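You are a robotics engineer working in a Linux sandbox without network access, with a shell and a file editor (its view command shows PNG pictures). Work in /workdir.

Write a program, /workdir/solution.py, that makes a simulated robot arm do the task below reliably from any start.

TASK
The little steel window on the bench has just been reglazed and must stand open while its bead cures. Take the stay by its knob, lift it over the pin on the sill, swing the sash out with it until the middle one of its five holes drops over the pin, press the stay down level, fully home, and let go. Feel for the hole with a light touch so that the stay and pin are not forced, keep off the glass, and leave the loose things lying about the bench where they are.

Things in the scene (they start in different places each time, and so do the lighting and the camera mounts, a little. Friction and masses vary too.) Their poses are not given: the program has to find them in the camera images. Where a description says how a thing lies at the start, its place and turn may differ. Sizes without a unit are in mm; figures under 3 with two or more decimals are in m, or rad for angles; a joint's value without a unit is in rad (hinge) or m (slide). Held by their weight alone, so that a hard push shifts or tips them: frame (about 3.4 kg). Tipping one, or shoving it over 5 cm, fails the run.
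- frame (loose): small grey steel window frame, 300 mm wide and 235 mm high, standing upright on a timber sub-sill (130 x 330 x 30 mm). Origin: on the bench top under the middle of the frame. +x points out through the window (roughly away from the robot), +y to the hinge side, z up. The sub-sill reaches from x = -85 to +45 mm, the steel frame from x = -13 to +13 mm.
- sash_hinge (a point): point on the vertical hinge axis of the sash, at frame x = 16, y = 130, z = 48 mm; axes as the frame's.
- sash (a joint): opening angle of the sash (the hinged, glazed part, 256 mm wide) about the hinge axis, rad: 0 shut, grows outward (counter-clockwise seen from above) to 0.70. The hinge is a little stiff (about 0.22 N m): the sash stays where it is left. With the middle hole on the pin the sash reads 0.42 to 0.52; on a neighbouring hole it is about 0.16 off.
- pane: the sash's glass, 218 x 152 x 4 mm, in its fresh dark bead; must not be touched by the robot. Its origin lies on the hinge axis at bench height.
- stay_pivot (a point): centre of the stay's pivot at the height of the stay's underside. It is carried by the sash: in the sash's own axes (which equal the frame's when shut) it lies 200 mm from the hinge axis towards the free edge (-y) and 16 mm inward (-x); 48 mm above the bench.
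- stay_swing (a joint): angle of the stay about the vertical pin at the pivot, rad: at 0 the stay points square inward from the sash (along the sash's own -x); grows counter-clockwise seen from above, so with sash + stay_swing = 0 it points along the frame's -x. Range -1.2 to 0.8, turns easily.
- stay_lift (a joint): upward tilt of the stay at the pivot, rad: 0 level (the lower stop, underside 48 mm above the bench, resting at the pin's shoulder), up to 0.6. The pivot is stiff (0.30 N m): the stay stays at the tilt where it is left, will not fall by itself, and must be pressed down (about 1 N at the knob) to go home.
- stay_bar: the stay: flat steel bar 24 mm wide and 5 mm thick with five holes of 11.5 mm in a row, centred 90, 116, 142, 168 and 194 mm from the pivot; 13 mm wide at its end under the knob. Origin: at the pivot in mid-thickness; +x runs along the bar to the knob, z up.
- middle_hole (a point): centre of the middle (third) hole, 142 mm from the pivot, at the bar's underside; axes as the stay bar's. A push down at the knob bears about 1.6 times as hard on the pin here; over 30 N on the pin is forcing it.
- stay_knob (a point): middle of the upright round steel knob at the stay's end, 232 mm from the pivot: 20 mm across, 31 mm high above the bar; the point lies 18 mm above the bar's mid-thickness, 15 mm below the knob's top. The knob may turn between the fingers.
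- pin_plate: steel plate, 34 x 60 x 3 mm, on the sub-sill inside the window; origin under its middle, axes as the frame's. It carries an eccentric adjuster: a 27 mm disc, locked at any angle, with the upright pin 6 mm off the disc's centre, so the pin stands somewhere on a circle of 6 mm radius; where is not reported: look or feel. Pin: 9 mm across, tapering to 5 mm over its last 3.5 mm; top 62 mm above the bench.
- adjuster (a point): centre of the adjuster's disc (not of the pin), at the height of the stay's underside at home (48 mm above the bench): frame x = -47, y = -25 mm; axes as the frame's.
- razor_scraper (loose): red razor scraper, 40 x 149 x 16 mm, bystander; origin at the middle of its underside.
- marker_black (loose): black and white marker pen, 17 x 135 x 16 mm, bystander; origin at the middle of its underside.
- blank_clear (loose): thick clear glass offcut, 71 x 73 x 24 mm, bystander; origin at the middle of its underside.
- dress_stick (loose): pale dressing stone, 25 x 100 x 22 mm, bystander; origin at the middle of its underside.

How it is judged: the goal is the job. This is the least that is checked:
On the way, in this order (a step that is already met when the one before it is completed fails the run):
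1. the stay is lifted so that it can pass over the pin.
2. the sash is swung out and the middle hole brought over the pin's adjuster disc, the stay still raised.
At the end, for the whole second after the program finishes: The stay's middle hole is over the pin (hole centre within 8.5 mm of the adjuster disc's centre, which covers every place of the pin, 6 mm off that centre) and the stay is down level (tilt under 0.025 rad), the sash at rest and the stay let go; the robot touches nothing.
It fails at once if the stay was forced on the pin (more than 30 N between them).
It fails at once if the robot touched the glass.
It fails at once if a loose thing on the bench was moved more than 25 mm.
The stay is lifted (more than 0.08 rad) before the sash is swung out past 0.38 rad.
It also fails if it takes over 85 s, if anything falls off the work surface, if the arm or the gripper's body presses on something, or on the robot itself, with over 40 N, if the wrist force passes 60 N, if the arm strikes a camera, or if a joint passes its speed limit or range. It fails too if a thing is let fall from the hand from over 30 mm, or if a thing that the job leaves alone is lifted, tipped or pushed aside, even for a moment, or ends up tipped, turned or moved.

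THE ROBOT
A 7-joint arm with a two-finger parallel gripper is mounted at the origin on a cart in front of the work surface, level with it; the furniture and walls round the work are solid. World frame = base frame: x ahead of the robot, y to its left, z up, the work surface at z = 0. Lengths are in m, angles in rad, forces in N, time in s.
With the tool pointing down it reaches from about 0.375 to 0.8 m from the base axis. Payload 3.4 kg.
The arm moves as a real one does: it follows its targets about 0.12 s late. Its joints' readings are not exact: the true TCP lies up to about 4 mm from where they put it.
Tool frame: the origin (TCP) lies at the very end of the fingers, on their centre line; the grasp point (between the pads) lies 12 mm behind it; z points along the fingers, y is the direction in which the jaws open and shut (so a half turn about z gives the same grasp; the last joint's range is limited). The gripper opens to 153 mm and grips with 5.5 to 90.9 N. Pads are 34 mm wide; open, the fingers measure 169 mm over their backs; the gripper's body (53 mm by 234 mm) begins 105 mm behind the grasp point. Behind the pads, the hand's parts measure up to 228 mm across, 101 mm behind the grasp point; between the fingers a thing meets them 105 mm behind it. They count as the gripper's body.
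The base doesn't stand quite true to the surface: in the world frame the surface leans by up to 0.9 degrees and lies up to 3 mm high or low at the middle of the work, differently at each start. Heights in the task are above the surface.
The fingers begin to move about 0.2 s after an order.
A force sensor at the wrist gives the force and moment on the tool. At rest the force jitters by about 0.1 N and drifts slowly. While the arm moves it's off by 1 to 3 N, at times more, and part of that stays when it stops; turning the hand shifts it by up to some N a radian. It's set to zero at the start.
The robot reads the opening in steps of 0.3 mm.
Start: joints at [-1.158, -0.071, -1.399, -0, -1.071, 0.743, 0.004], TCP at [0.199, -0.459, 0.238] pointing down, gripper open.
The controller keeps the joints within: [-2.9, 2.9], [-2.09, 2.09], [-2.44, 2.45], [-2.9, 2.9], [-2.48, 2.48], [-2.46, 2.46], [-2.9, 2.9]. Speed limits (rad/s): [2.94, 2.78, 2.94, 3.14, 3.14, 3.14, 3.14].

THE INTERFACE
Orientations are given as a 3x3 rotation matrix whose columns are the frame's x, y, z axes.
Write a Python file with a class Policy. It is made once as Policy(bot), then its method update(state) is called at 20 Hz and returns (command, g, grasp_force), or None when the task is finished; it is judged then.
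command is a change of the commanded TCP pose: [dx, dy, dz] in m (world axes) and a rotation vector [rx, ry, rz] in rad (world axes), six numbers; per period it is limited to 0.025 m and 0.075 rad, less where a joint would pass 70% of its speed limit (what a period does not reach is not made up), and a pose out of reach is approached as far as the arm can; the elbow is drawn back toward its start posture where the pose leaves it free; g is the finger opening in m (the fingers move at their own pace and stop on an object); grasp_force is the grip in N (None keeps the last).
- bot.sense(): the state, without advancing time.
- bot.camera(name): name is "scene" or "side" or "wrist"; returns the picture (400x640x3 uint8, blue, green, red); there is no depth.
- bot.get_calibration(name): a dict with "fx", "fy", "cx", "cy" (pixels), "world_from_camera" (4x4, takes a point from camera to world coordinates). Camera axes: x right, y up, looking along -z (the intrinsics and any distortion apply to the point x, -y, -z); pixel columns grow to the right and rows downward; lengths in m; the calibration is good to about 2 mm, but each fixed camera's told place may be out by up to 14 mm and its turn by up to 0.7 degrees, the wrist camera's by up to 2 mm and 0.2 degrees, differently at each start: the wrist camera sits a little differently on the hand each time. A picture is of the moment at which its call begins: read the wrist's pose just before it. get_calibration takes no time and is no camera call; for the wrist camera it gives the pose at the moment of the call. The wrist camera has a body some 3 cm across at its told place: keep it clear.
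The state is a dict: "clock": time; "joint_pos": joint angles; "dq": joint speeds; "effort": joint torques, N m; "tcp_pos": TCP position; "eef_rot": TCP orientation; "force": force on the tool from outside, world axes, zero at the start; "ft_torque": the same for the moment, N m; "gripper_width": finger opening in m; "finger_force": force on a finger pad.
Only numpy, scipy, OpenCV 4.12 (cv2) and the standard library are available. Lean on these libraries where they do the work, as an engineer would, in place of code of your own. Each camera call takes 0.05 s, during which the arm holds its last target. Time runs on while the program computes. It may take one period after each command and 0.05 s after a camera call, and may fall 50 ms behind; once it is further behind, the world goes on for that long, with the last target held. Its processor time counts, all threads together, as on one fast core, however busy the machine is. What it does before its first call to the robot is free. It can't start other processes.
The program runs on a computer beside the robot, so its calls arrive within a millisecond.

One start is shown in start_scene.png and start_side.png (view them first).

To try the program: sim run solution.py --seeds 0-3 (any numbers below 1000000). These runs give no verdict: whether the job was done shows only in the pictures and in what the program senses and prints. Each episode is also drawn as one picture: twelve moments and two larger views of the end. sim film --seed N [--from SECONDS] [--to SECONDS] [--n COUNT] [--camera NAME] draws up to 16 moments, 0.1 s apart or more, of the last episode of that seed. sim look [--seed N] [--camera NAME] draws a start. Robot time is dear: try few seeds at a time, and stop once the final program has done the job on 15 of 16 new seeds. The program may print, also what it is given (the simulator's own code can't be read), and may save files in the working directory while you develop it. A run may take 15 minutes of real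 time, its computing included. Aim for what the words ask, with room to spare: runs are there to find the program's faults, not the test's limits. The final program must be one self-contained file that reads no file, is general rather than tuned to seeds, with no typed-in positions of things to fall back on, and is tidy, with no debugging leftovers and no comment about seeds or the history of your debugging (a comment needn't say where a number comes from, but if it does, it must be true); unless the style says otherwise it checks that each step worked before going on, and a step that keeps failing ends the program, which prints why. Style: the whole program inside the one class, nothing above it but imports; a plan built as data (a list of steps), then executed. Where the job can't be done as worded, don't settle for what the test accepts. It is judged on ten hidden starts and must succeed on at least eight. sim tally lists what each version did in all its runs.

View /workdir/start_scene.png

View /workdir/start_side.png

```bash
cd /workdir; ls -la; sim --help; sim run --help; sim look --help; sim film --help; nproc; python3 -c "import cv2,scipy,numpy,sys;print(cv2.__version__,scipy.__version__,numpy.__version__,sys.version)"
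```

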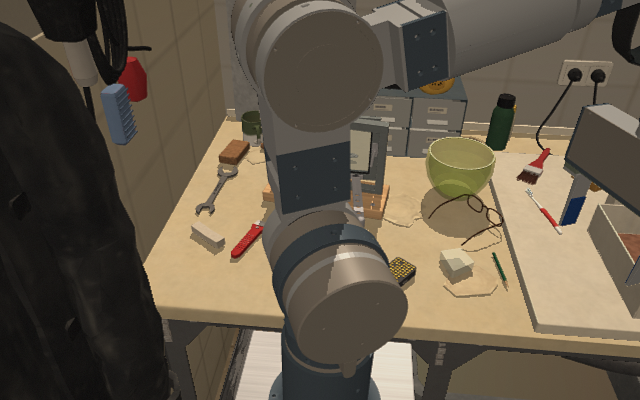

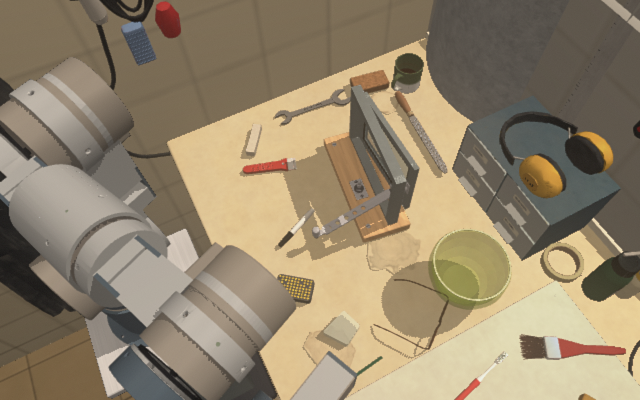

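```text
total 664
drwxr-xr-x  3 agent agent   4096 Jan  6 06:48 .
drwxr-xr-x 23 root  root    4096 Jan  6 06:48 ..
drwxr-xr-x  2 agent agent   4096 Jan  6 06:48 pics
-rw-r--r--  1 agent agent 324852 Jan  1  1970 start_scene.png
-rw-r--r--  1 agent agent 336859 Jan  1  1970 start_side.png
usage: sim [-h] {run,look,film,tally} ...

positional arguments:
  {run,look,film,tally}

options:
  -h, --help            show this help message and exit
usage: sim run [-h] [--seeds SEEDS] [--film] program

positional arguments:
  program

options:
  -h, --help     show this help message and exit
  --seeds SEEDS
  --film
usage: sim look [-h] [--seed SEED] [--camera CAMERA]

options:
  -h, --help       show this help message and exit
  --seed SEED
  --camera CAMERA
usage: sim film [-h] [--seed SEED] [--from START] [--to STOP] [--n N]
                [--camera CAMERA]

options:
  -h, --help       show this help message and exit
  --seed SEED
  --from START
  --to STOP
  --n N
  --camera CAMERA
4
4.12.0 1.16.1 2.3.5 3.13.15 (main, Aug  5 2026, 12:25:43) [GCC 15.3.0]
```

```bash
cd /workdir; for s in 1 2 3 4 5 6; do sim look --seed $s --camera side; done; sim look --seed 1 --camera wrist; sim look --seed 1; ls -la pics; sim tally
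```

```text
picture: /workdir/pics/look_1.png
picture: /workdir/pics/look_2.png
picture: /workdir/pics/look_3.png
picture: /workdir/pics/look_4.png
picture: /workdir/pics/look_5.png
picture: /workdir/pics/look_6.png
picture: /workdir/pics/look_7.png
picture: /workdir/pics/look_8.png
total 2688
drwxr-xr-x 2 agent agent   4096 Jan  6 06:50 .
drwxr-xr-x 3 agent agent   4096 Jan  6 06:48 ..
-rw-r--r-- 1 agent agent 349908 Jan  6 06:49 look_1.png
-rw-r--r-- 1 agent agent 353762 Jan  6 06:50 look_2.png
-rw-r--r-- 1 agent agent 354272 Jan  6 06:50 look_3.png
-rw-r--r-- 1 agent agent 342700 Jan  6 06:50 look_4.png
-rw-r--r-- 1 agent agent 352802 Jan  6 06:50 look_5.png
-rw-r--r-- 1 agent agent 353097 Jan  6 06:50 look_6.png
-rw-r--r-- 1 agent agent 300432 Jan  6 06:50 look_7.png
-rw-r--r-- 1 agent agent 318670 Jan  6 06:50 look_8.png
no runs yet
```

```bash
cd /workdir; python3 -c "
import cv2,numpy as np
im=[cv2.imread(f'pics/look_{i}.png') for i in range(1,9)]
print([i.shape for i in im])
cv2.imwrite('m.png',np.vstack([np.hstack(im[i:i+2]) for i in range(0,8,2)]))"
```

View /workdir/m.png

```text
[(400, 640, 3), (400, 640, 3), (400, 640, 3), (400, 640, 3), (400, 640, 3), (400, 640, 3), (400, 640, 3), (400, 640, 3)]
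```

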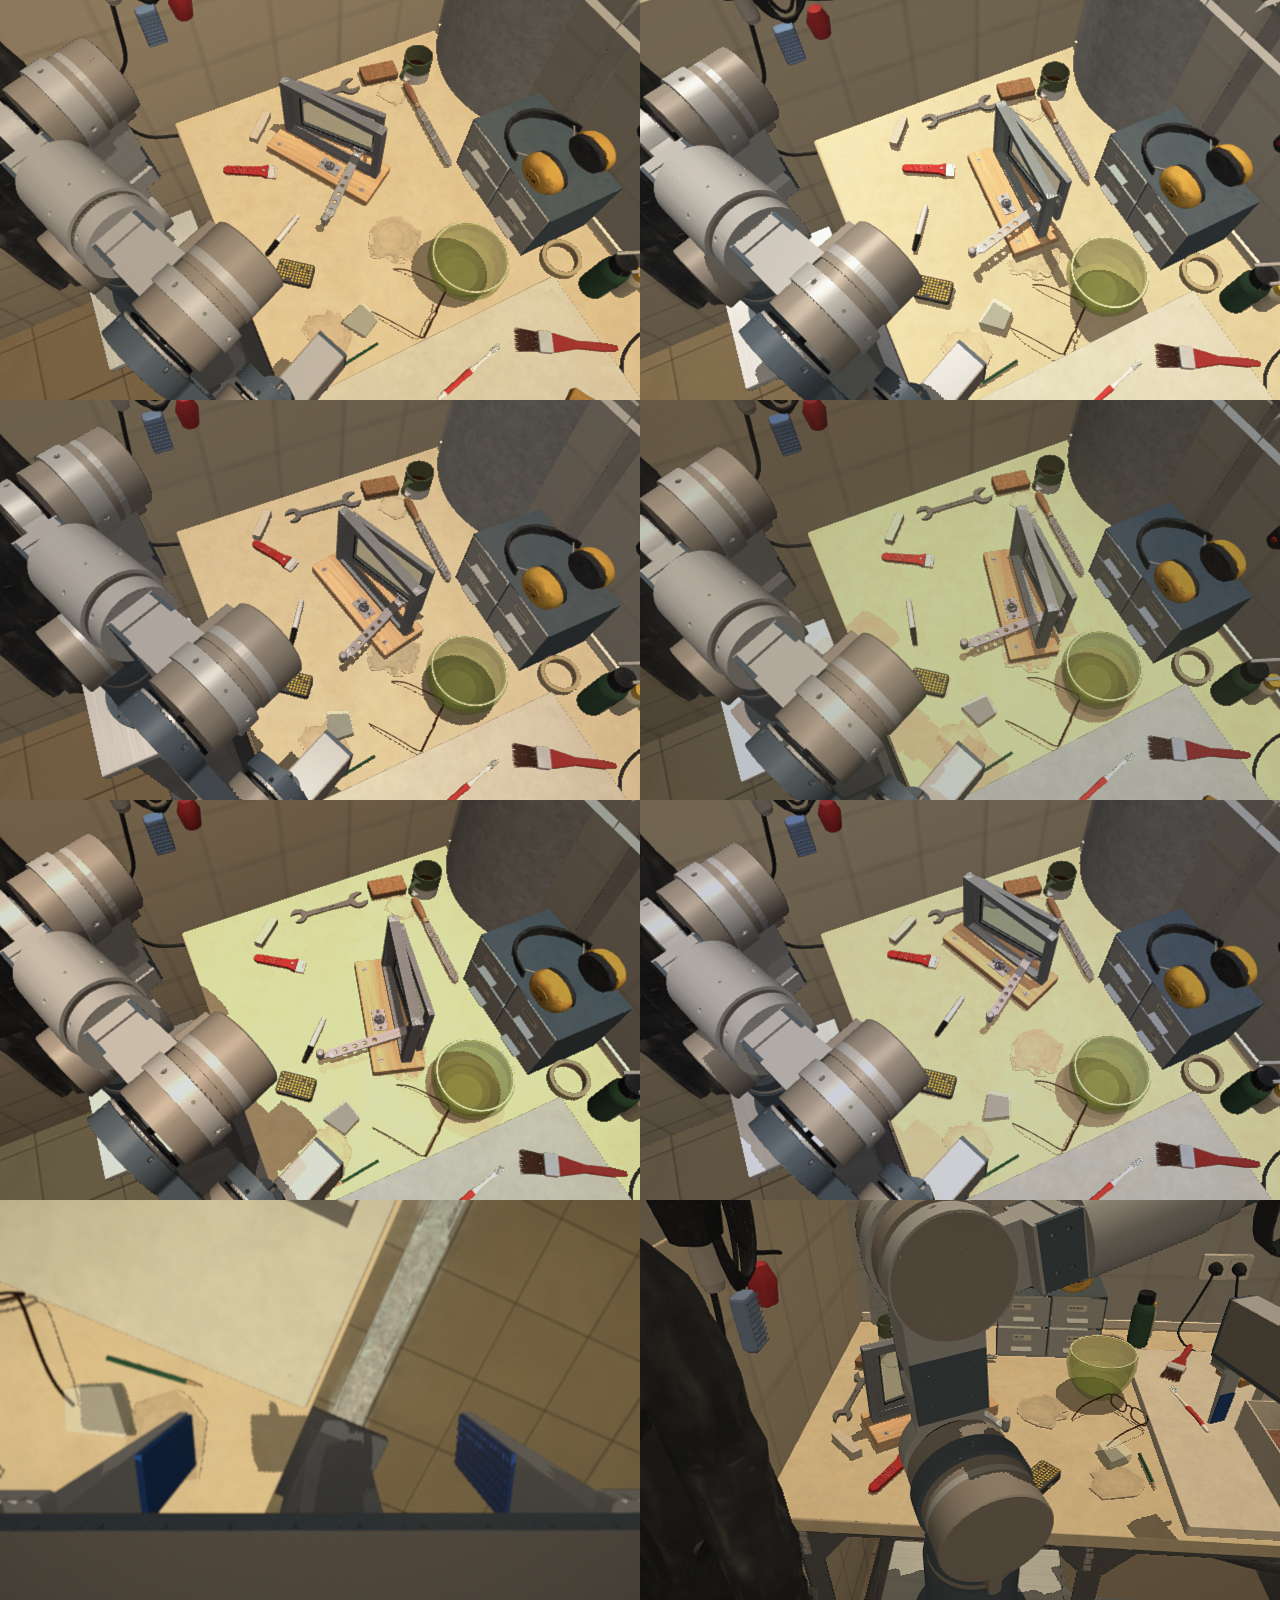

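```bash
cd /workdir; mkdir -p d; cat > probe0.py <<'E'
import numpy as np
np.set_printoptions(precision=4,suppress=True)
class Policy:
    def __init__(s,bot):
        st=bot.sense(); print(st)
        for n in ['scene','side','wrist']:
            c=bot.get_calibration(n); print(n,c)
        T=np.eye(4);T[:3,:3]=st['eef_rot'];T[:3,3]=st['tcp_pos']
        print(np.linalg.inv(T)@np.array(c['world_from_camera']))
    def update(s,st): return None
E
sim run probe0.py --seeds 1
```

```text
seed 1: ran (1.3 s)
  peaks (forces smoothed over 0.04 s; joint_speed as a share of its limit): {'wrist_N': 0.03, 'joint_speed': 0.0}
  printed:
    {'clock': 0.0, 'joint_pos': array([-1.1583, -0.0705, -1.3986,  0.0001, -1.0712,  0.7428,  0.0037]), 'dq': array([-0.0021, -0.0001,  0.0027,  0.0019,  0.0018,  0.0019,  0.0011]), 'effort': array([  0.401 , -36.9019,  43.2507,  -1.3   ,   3.2548,   0.0262,
             0.0046]), 'tcp_pos': array([ 0.1987, -0.4587,  0.2383]), 'eef_rot': array([[-0.3975,  0.9176, -0.0002],
           [ 0.9176,  0.3975,  0.0006],
           [ 0.0006,  0.0001, -1.    ]]), 'force': array([0., 0., 0.]), 'ft_torque': array([ 0.0055, -0.0125,  0.0037]), 'finger_force': 0.0, 'gripper_width': 0.152881}
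    scene {'fx': 506.85773239005056, 'fy': 506.85773239005056, 'cx': 324.3077150742302, 'cy': 205.3588939719153, 'world_from_camera': array([[ 0.0745,  0.5937, -0.8013, -0.4727],
           [-0.9972,  0.0378, -0.0648, -0.0301],
           [-0.0082,  0.8038,  0.5948,  0.7998],
           [ 0.    ,  0.    ,  0.    ,  1.    ]])}
    side {'fx': 513.1461889982736, 'fy': 513.1461889982736, 'cx': 326.57292954640843, 'cy': 193.45911948311831, 'world_from_camera': array([[ 0.9039,  0.3853, -0.1854,  0.2415],
           [-0.4272,  0.7948, -0.431 , -0.565 ],
           [-0.0187,  0.4688,  0.8831,  1.2273],
           [ 0.    ,  0.    ,  0.    ,  1.    ]])}
    wrist {'fx': 372.95571741980586, 'fy': 372.95571741980586, 'cx': 323.494957678478, 'cy': 194.21192495785013, 'world_from_camera': array([[-0.9176,  0.3867,  0.0926,  0.2301],
           [-0.3976, -0.8924, -0.2134, -0.527 ],
           [ 0.0001, -0.2326,  0.9726,  0.4467],
           [ 0.    ,  0.    ,  0.    ,  1.    ]])}
    [[-0.0001 -0.9727 -0.2321 -0.075 ]
     [-1.      0.      0.0002  0.0016]
     [-0.0002  0.2321 -0.9727 -0.2085]
     [ 0.      0.      0.      1.    ]]
1 run
```

```bash
cd /workdir; python3 -c "
import numpy as np,cv2
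T=np.array([[ 0.9039,  0.3853, -0.1854,  0.2415],[-0.4272,  0.7948, -0.431 , -0.565 ],[-0.0187,  0.4688,  0.8831,  1.2273]])
def f(u,v,z):
    d=T[:,:3]@[(u-326.6)/513,-(v-193.5)/513,-1]; return (T[:,3]+d*(z-T[2,3])/d[2]).round(3)
for p in [(330,165),(365,203),(364,205),(371,206),(379,218),(361,165),(358,187)]: print(f(*p,.05))
for p in [(326,220),(332,250),(345,256),(324,243),(320,254),(350,216)]: print('k',f(*p,.08))
print(f(268,153,.03),f(366,202,.03),f(390,173,.03))
im=[cv2.resize(cv2.imread(f'pics/look_{i}.png')[60:290,240:470],None,fx=2.5,fy=2.5,interpolation=cv2.INTER_CUBIC) for i in range(1,7)]
cv2.imwrite('m.png',np.vstack([np.hstack(im[:3]),np.hstack(im[3:])]))"
```

View /workdir/m.png

```text
[0.534 0.084 0.05 ]
[ 0.566 -0.058  0.05 ]
[ 0.561 -0.062  0.05 ]
[ 0.576 -0.073  0.05 ]
[ 0.578 -0.112  0.05 ]
[0.608 0.047 0.05 ]
[ 0.571 -0.009  0.05 ]
k [ 0.449 -0.071  0.08 ]
k [ 0.429 -0.149  0.08 ]
k [ 0.45  -0.176  0.08 ]
k [ 0.419 -0.124  0.08 ]
k [ 0.398 -0.146  0.08 ]
k [ 0.508 -0.087  0.08 ]
[0.401 0.205 0.03 ] [ 0.575 -0.048  0.03 ] [0.673 0.001 0.03 ]
```

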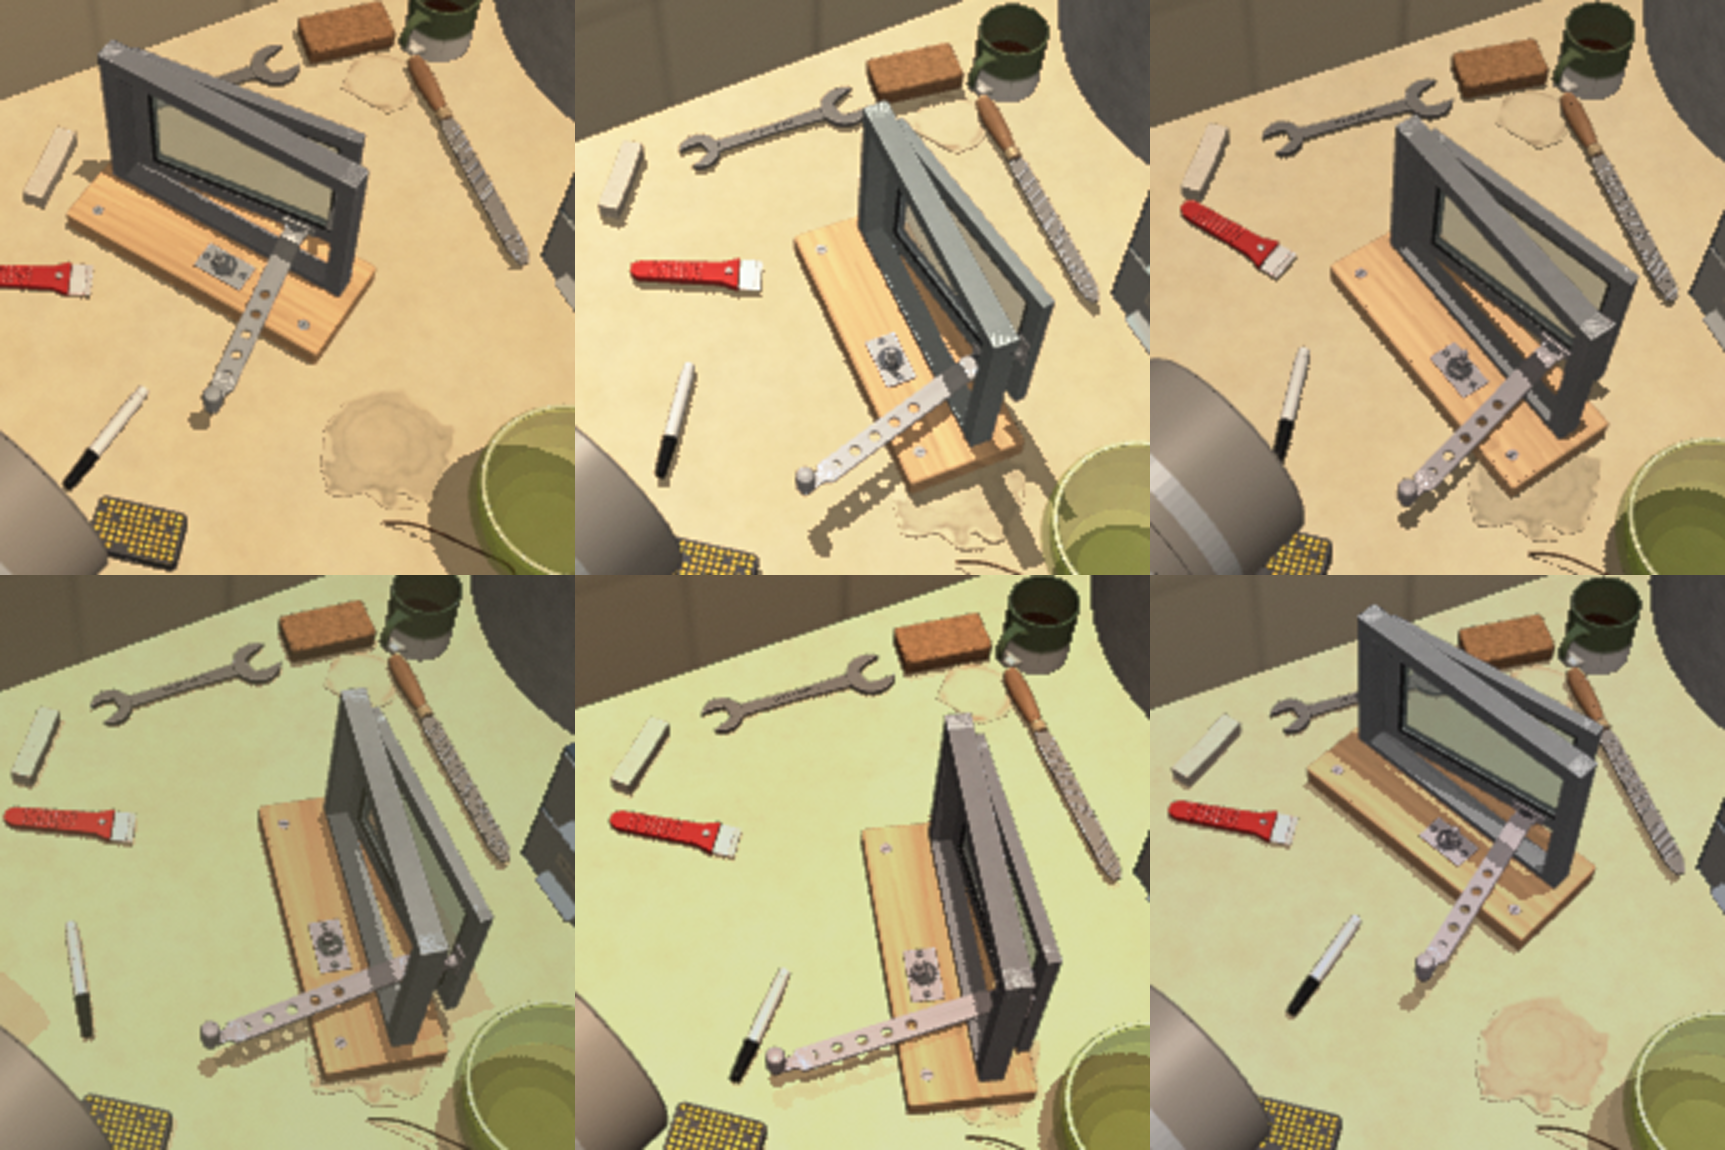

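```bash
cd /workdir; cat > probe1.py <<'E'
import numpy as np, pickle, time, os
from scipy.spatial.transform import Rotation as Rot
np.set_printoptions(precision=4,suppress=True)
class Policy:
    def __init__(s,bot):
        s.bot=bot; s.st=bot.sense(); s.p=s.st['tcp_pos'].copy(); s.R=s.st['eef_rot'].copy(); s.g=0.06; s.data=[]; s.gen=s.run()
    def snap(s,n):
        st=s.bot.sense(); c=s.bot.get_calibration(n); im=s.bot.camera(n); s.data.append((n,st,c,im))
    def move(s,p,R,v=.25,w=.8):
        p=np.array(p);p0=s.p.copy();R0=s.R.copy();rv=Rot.from_matrix(R@R0.T).as_rotvec()
        n=int(max(np.linalg.norm(p-p0)/v,np.linalg.norm(rv)/w)*1.5*20)+2
        for i in range(1,n+1):
            t=i/n;t=t*t*(3-2*t);pp=p0+t*(p-p0);RR=Rot.from_rotvec(rv*t).as_matrix()@R0
            c=np.r_[pp-s.p,Rot.from_matrix(RR@s.R.T).as_rotvec()];s.p=pp;s.R=RR;yield c
        for i in range(10): yield np.zeros(6)
        print(s.st['clock'],s.st['tcp_pos']-p,Rot.from_matrix(s.st['eef_rot']@R.T).as_rotvec(),s.st['joint_pos'],s.st['force'])
    def ori(s,yaw,tilt):
        return Rot.from_euler('ZY',[yaw,-tilt]).as_matrix()@np.diag([-1,1,-1.])
    def run(s):
        s.snap('side')
        yield from s.move([.25,-.42,.36],s.R)
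        yield from s.move([.43,0,.34],s.ori(0,.25)); s.snap('wrist'); s.snap('side'); s.snap('scene')
        yield from s.move([.42,0,.2],s.ori(0,.4)); s.snap('wrist'); s.snap('side')
        yield from s.move([.42,-.05,.15],s.ori(0,.2)); s.snap('wrist'); s.snap('side')
        pickle.dump(s.data,open('/workdir/d/p1_%d.pkl'%len(os.listdir('/workdir/d')),'wb'))
    def update(s,st):
        s.st=st
        c=next(s.gen,None)
        return None if c is None else (c,s.g,None)
E
sim run probe1.py --seeds 2; ls d pics
```

```text
seed 2: ran (8.8 s)
  peaks (forces smoothed over 0.04 s; joint_speed as a share of its limit): {'wrist_N': 1.66, 'joint_speed': 0.32}
  printed:
    1.45 [-0.0002  0.0001 -0.0003] [ 0.0006  0.0006 -0.0001] [-1.0304 -0.0471 -1.1355  0.0001 -1.0951  0.9604  0.1317] [ 0.0566 -0.0111 -0.1957]
    4.75 [ 0.0001 -0.0007  0.0007] [-0.     -0.0015 -0.0008] [ 0.0041 -0.5228 -1.5649 -0.0013 -1.2207  0.6273  0.0044] [-0.1169  0.6448  0.2448]
    6.3 [ 0.0009 -0.0005  0.002 ] [-0.0002 -0.003  -0.0001] [ 0.0066 -0.8495 -2.077  -0.0028 -1.2535  0.2576  0.0063] [0.1736 0.4046 0.0231]
    7.4 [ 0.0003 -0.      0.0018] [-0.0006 -0.0045  0.001 ] [-0.1495 -0.5644 -1.9695  0.0299 -1.1712  0.3629 -0.1487] [-0.2698  0.6018  0.1717]
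seed 2 drawn, picture: /workdir/pics/film_2_2.png
1 run
d:
p1_0.pkl

pics:
film_2_2.png
look_1.png
look_2.png
look_3.png
look_4.png
look_5.png
look_6.png
look_7.png
look_8.png
```

```bash
cd /workdir; python3 -c "
import numpy as np,cv2,pickle
D=pickle.load(open('d/p1_0.pkl','rb'))
im=[d[3] for d in D]
cv2.imwrite('m.png',np.vstack([np.hstack(im[i:i+2]) for i in range(0,8,2)]))
cv2.imwrite('m2.png',cv2.resize(im[6],None,fx=2.5,fy=2.5,interpolation=cv2.INTER_CUBIC))"
```

View /workdir/m.png

View /workdir/m2.png

View /workdir/pics/film_2_2.png

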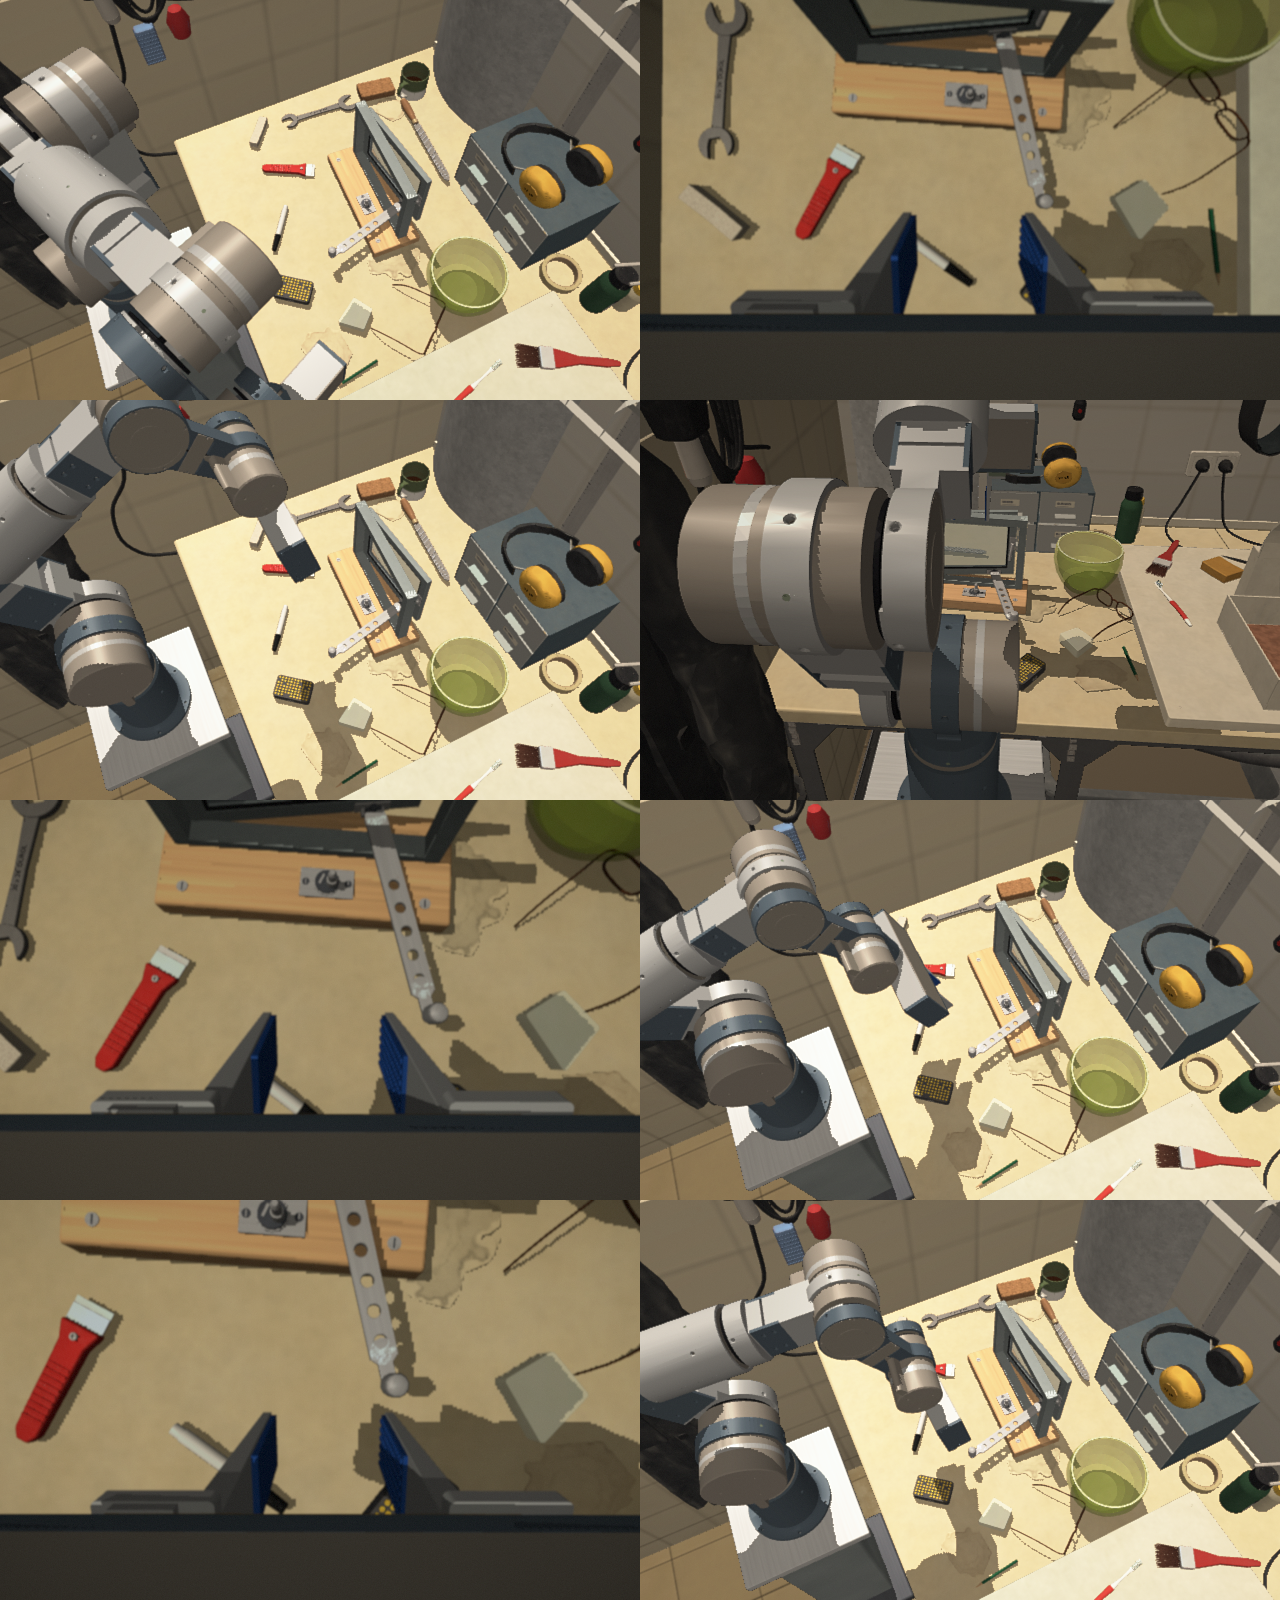

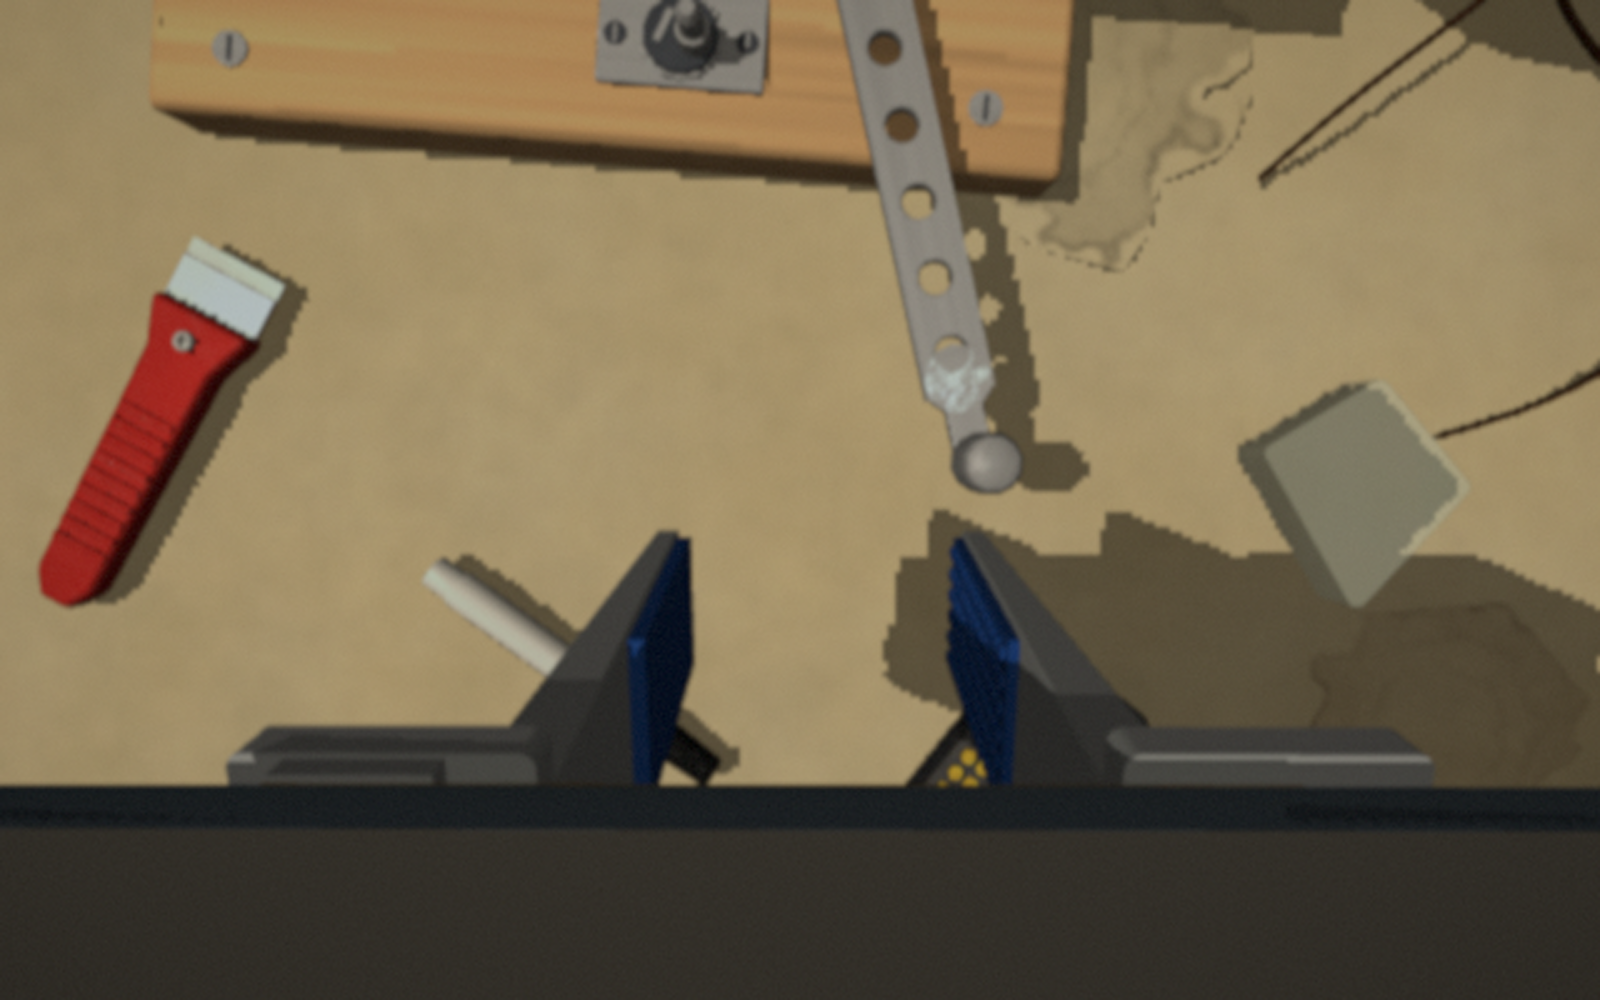

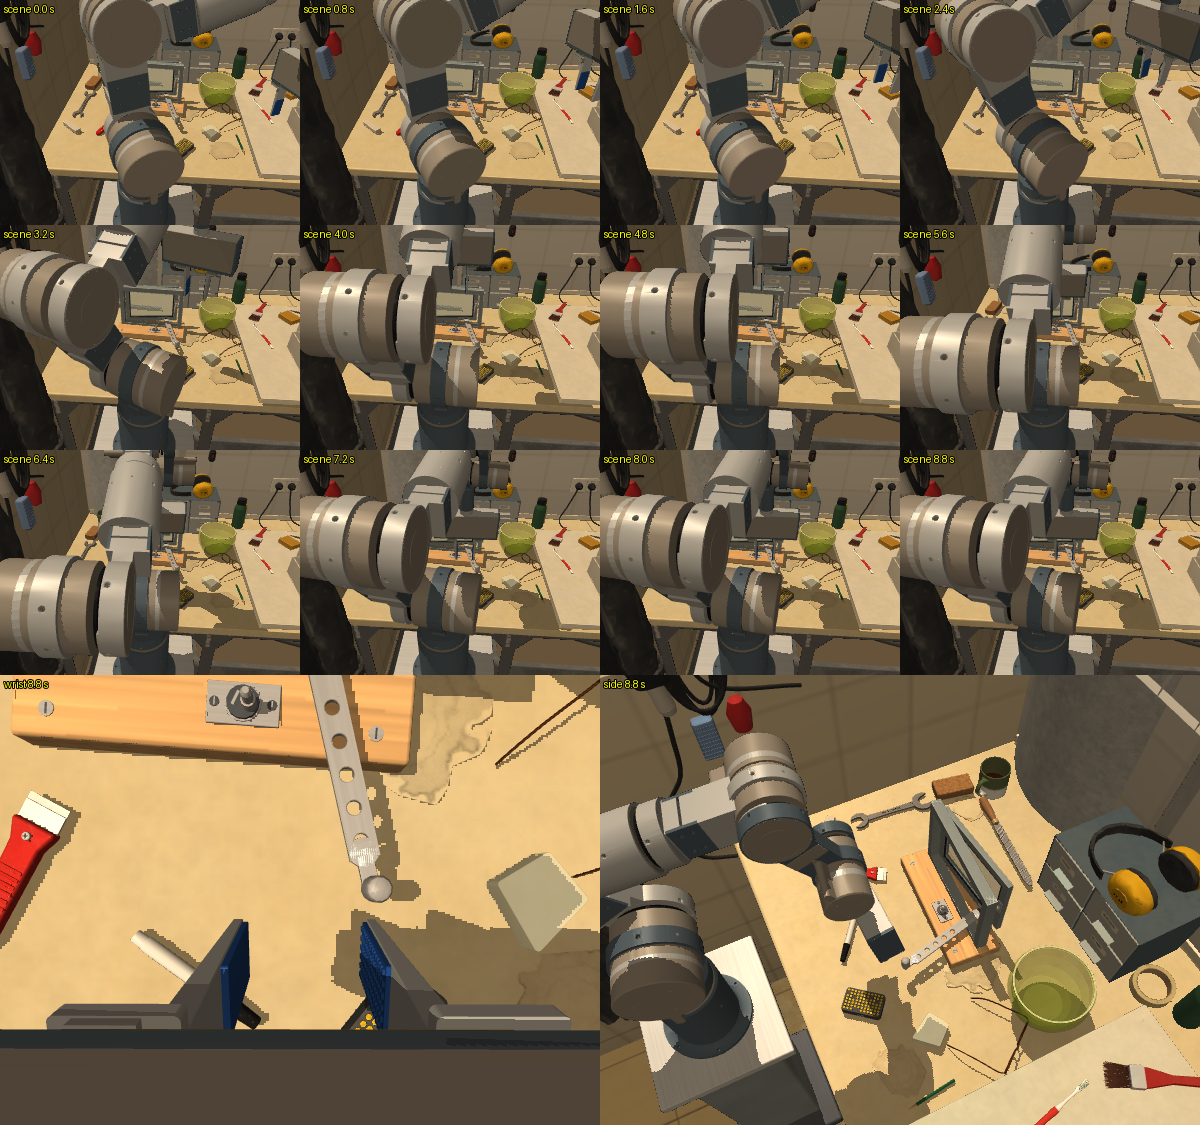

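```bash
cd /workdir; cat > vis0.py <<'E'
import numpy as np,cv2,pickle,time
def view(c,im):
    T=np.array(c['world_from_camera']);K=np.array([[c['fx'],0,c['cx']],[0,c['fy'],c['cy']],[0,0,1]])
    P=K@np.diag([1,-1,-1.])@np.linalg.inv(T)[:3]
    return dict(P=P,eye=T[:3,3],im=im.astype(np.float32))
def rect(v,img,x,y,z,yaw,xr,yr,res):
    c,s=np.cos(yaw),np.sin(yaw)
    A=np.array([[c,-s,x],[s,c,y],[0,0,z],[0,0,1]])@np.array([[0,res,xr[0]],[res,0,yr[0]],[0,0,1]])
    return cv2.warpPerspective(img,v['P']@A,(round((yr[1]-yr[0])/res)+1,round((xr[1]-xr[0])/res)+1),flags=cv2.INTER_LINEAR|cv2.WARP_INVERSE_MAP,borderMode=cv2.BORDER_REPLICATE)
if __name__=='__main__':
    D=pickle.load(open('d/p1_0.pkl','rb'))
    out=[]
    for i in (1,4,6):
        v=view(D[i][2],D[i][3]); r=rect(v,v['im'],.6,-.04,.03,-.05,(-.25,.1),(-.2,.2),.001)
        L=np.log(r+8)
        out.append(np.hstack([r,np.dstack([(L[...,2]-L[...,1])*500+50]*3),np.dstack([(L[...,2]/2+L[...,1]/2-L[...,0])*300+30]*3)]))
    cv2.imwrite('m.png',np.clip(np.vstack(out),0,255))
E
python3 vis0.py; for s in 7 8 9 10 11 12 13 14 15; do sim look --seed $s --camera side; done >/dev/null;  python3 -c "
import cv2,numpy as np,glob,os
f=sorted(glob.glob('pics/look_*'),key=os.path.getmtime)[-9:]
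im=[cv2.imread(i)[30:310,160:540] for i in f]
cv2.imwrite('m2.png',np.vstack([np.hstack(im[i:i+3]) for i in range(0,9,3)]))"
```

View /workdir/m.png

View /workdir/m2.png

```text
[ WARN:0@1.098] global loadsave.cpp:1063 imwrite_ Unsupported depth image for selected encoder is fallbacked to CV_8U.
```

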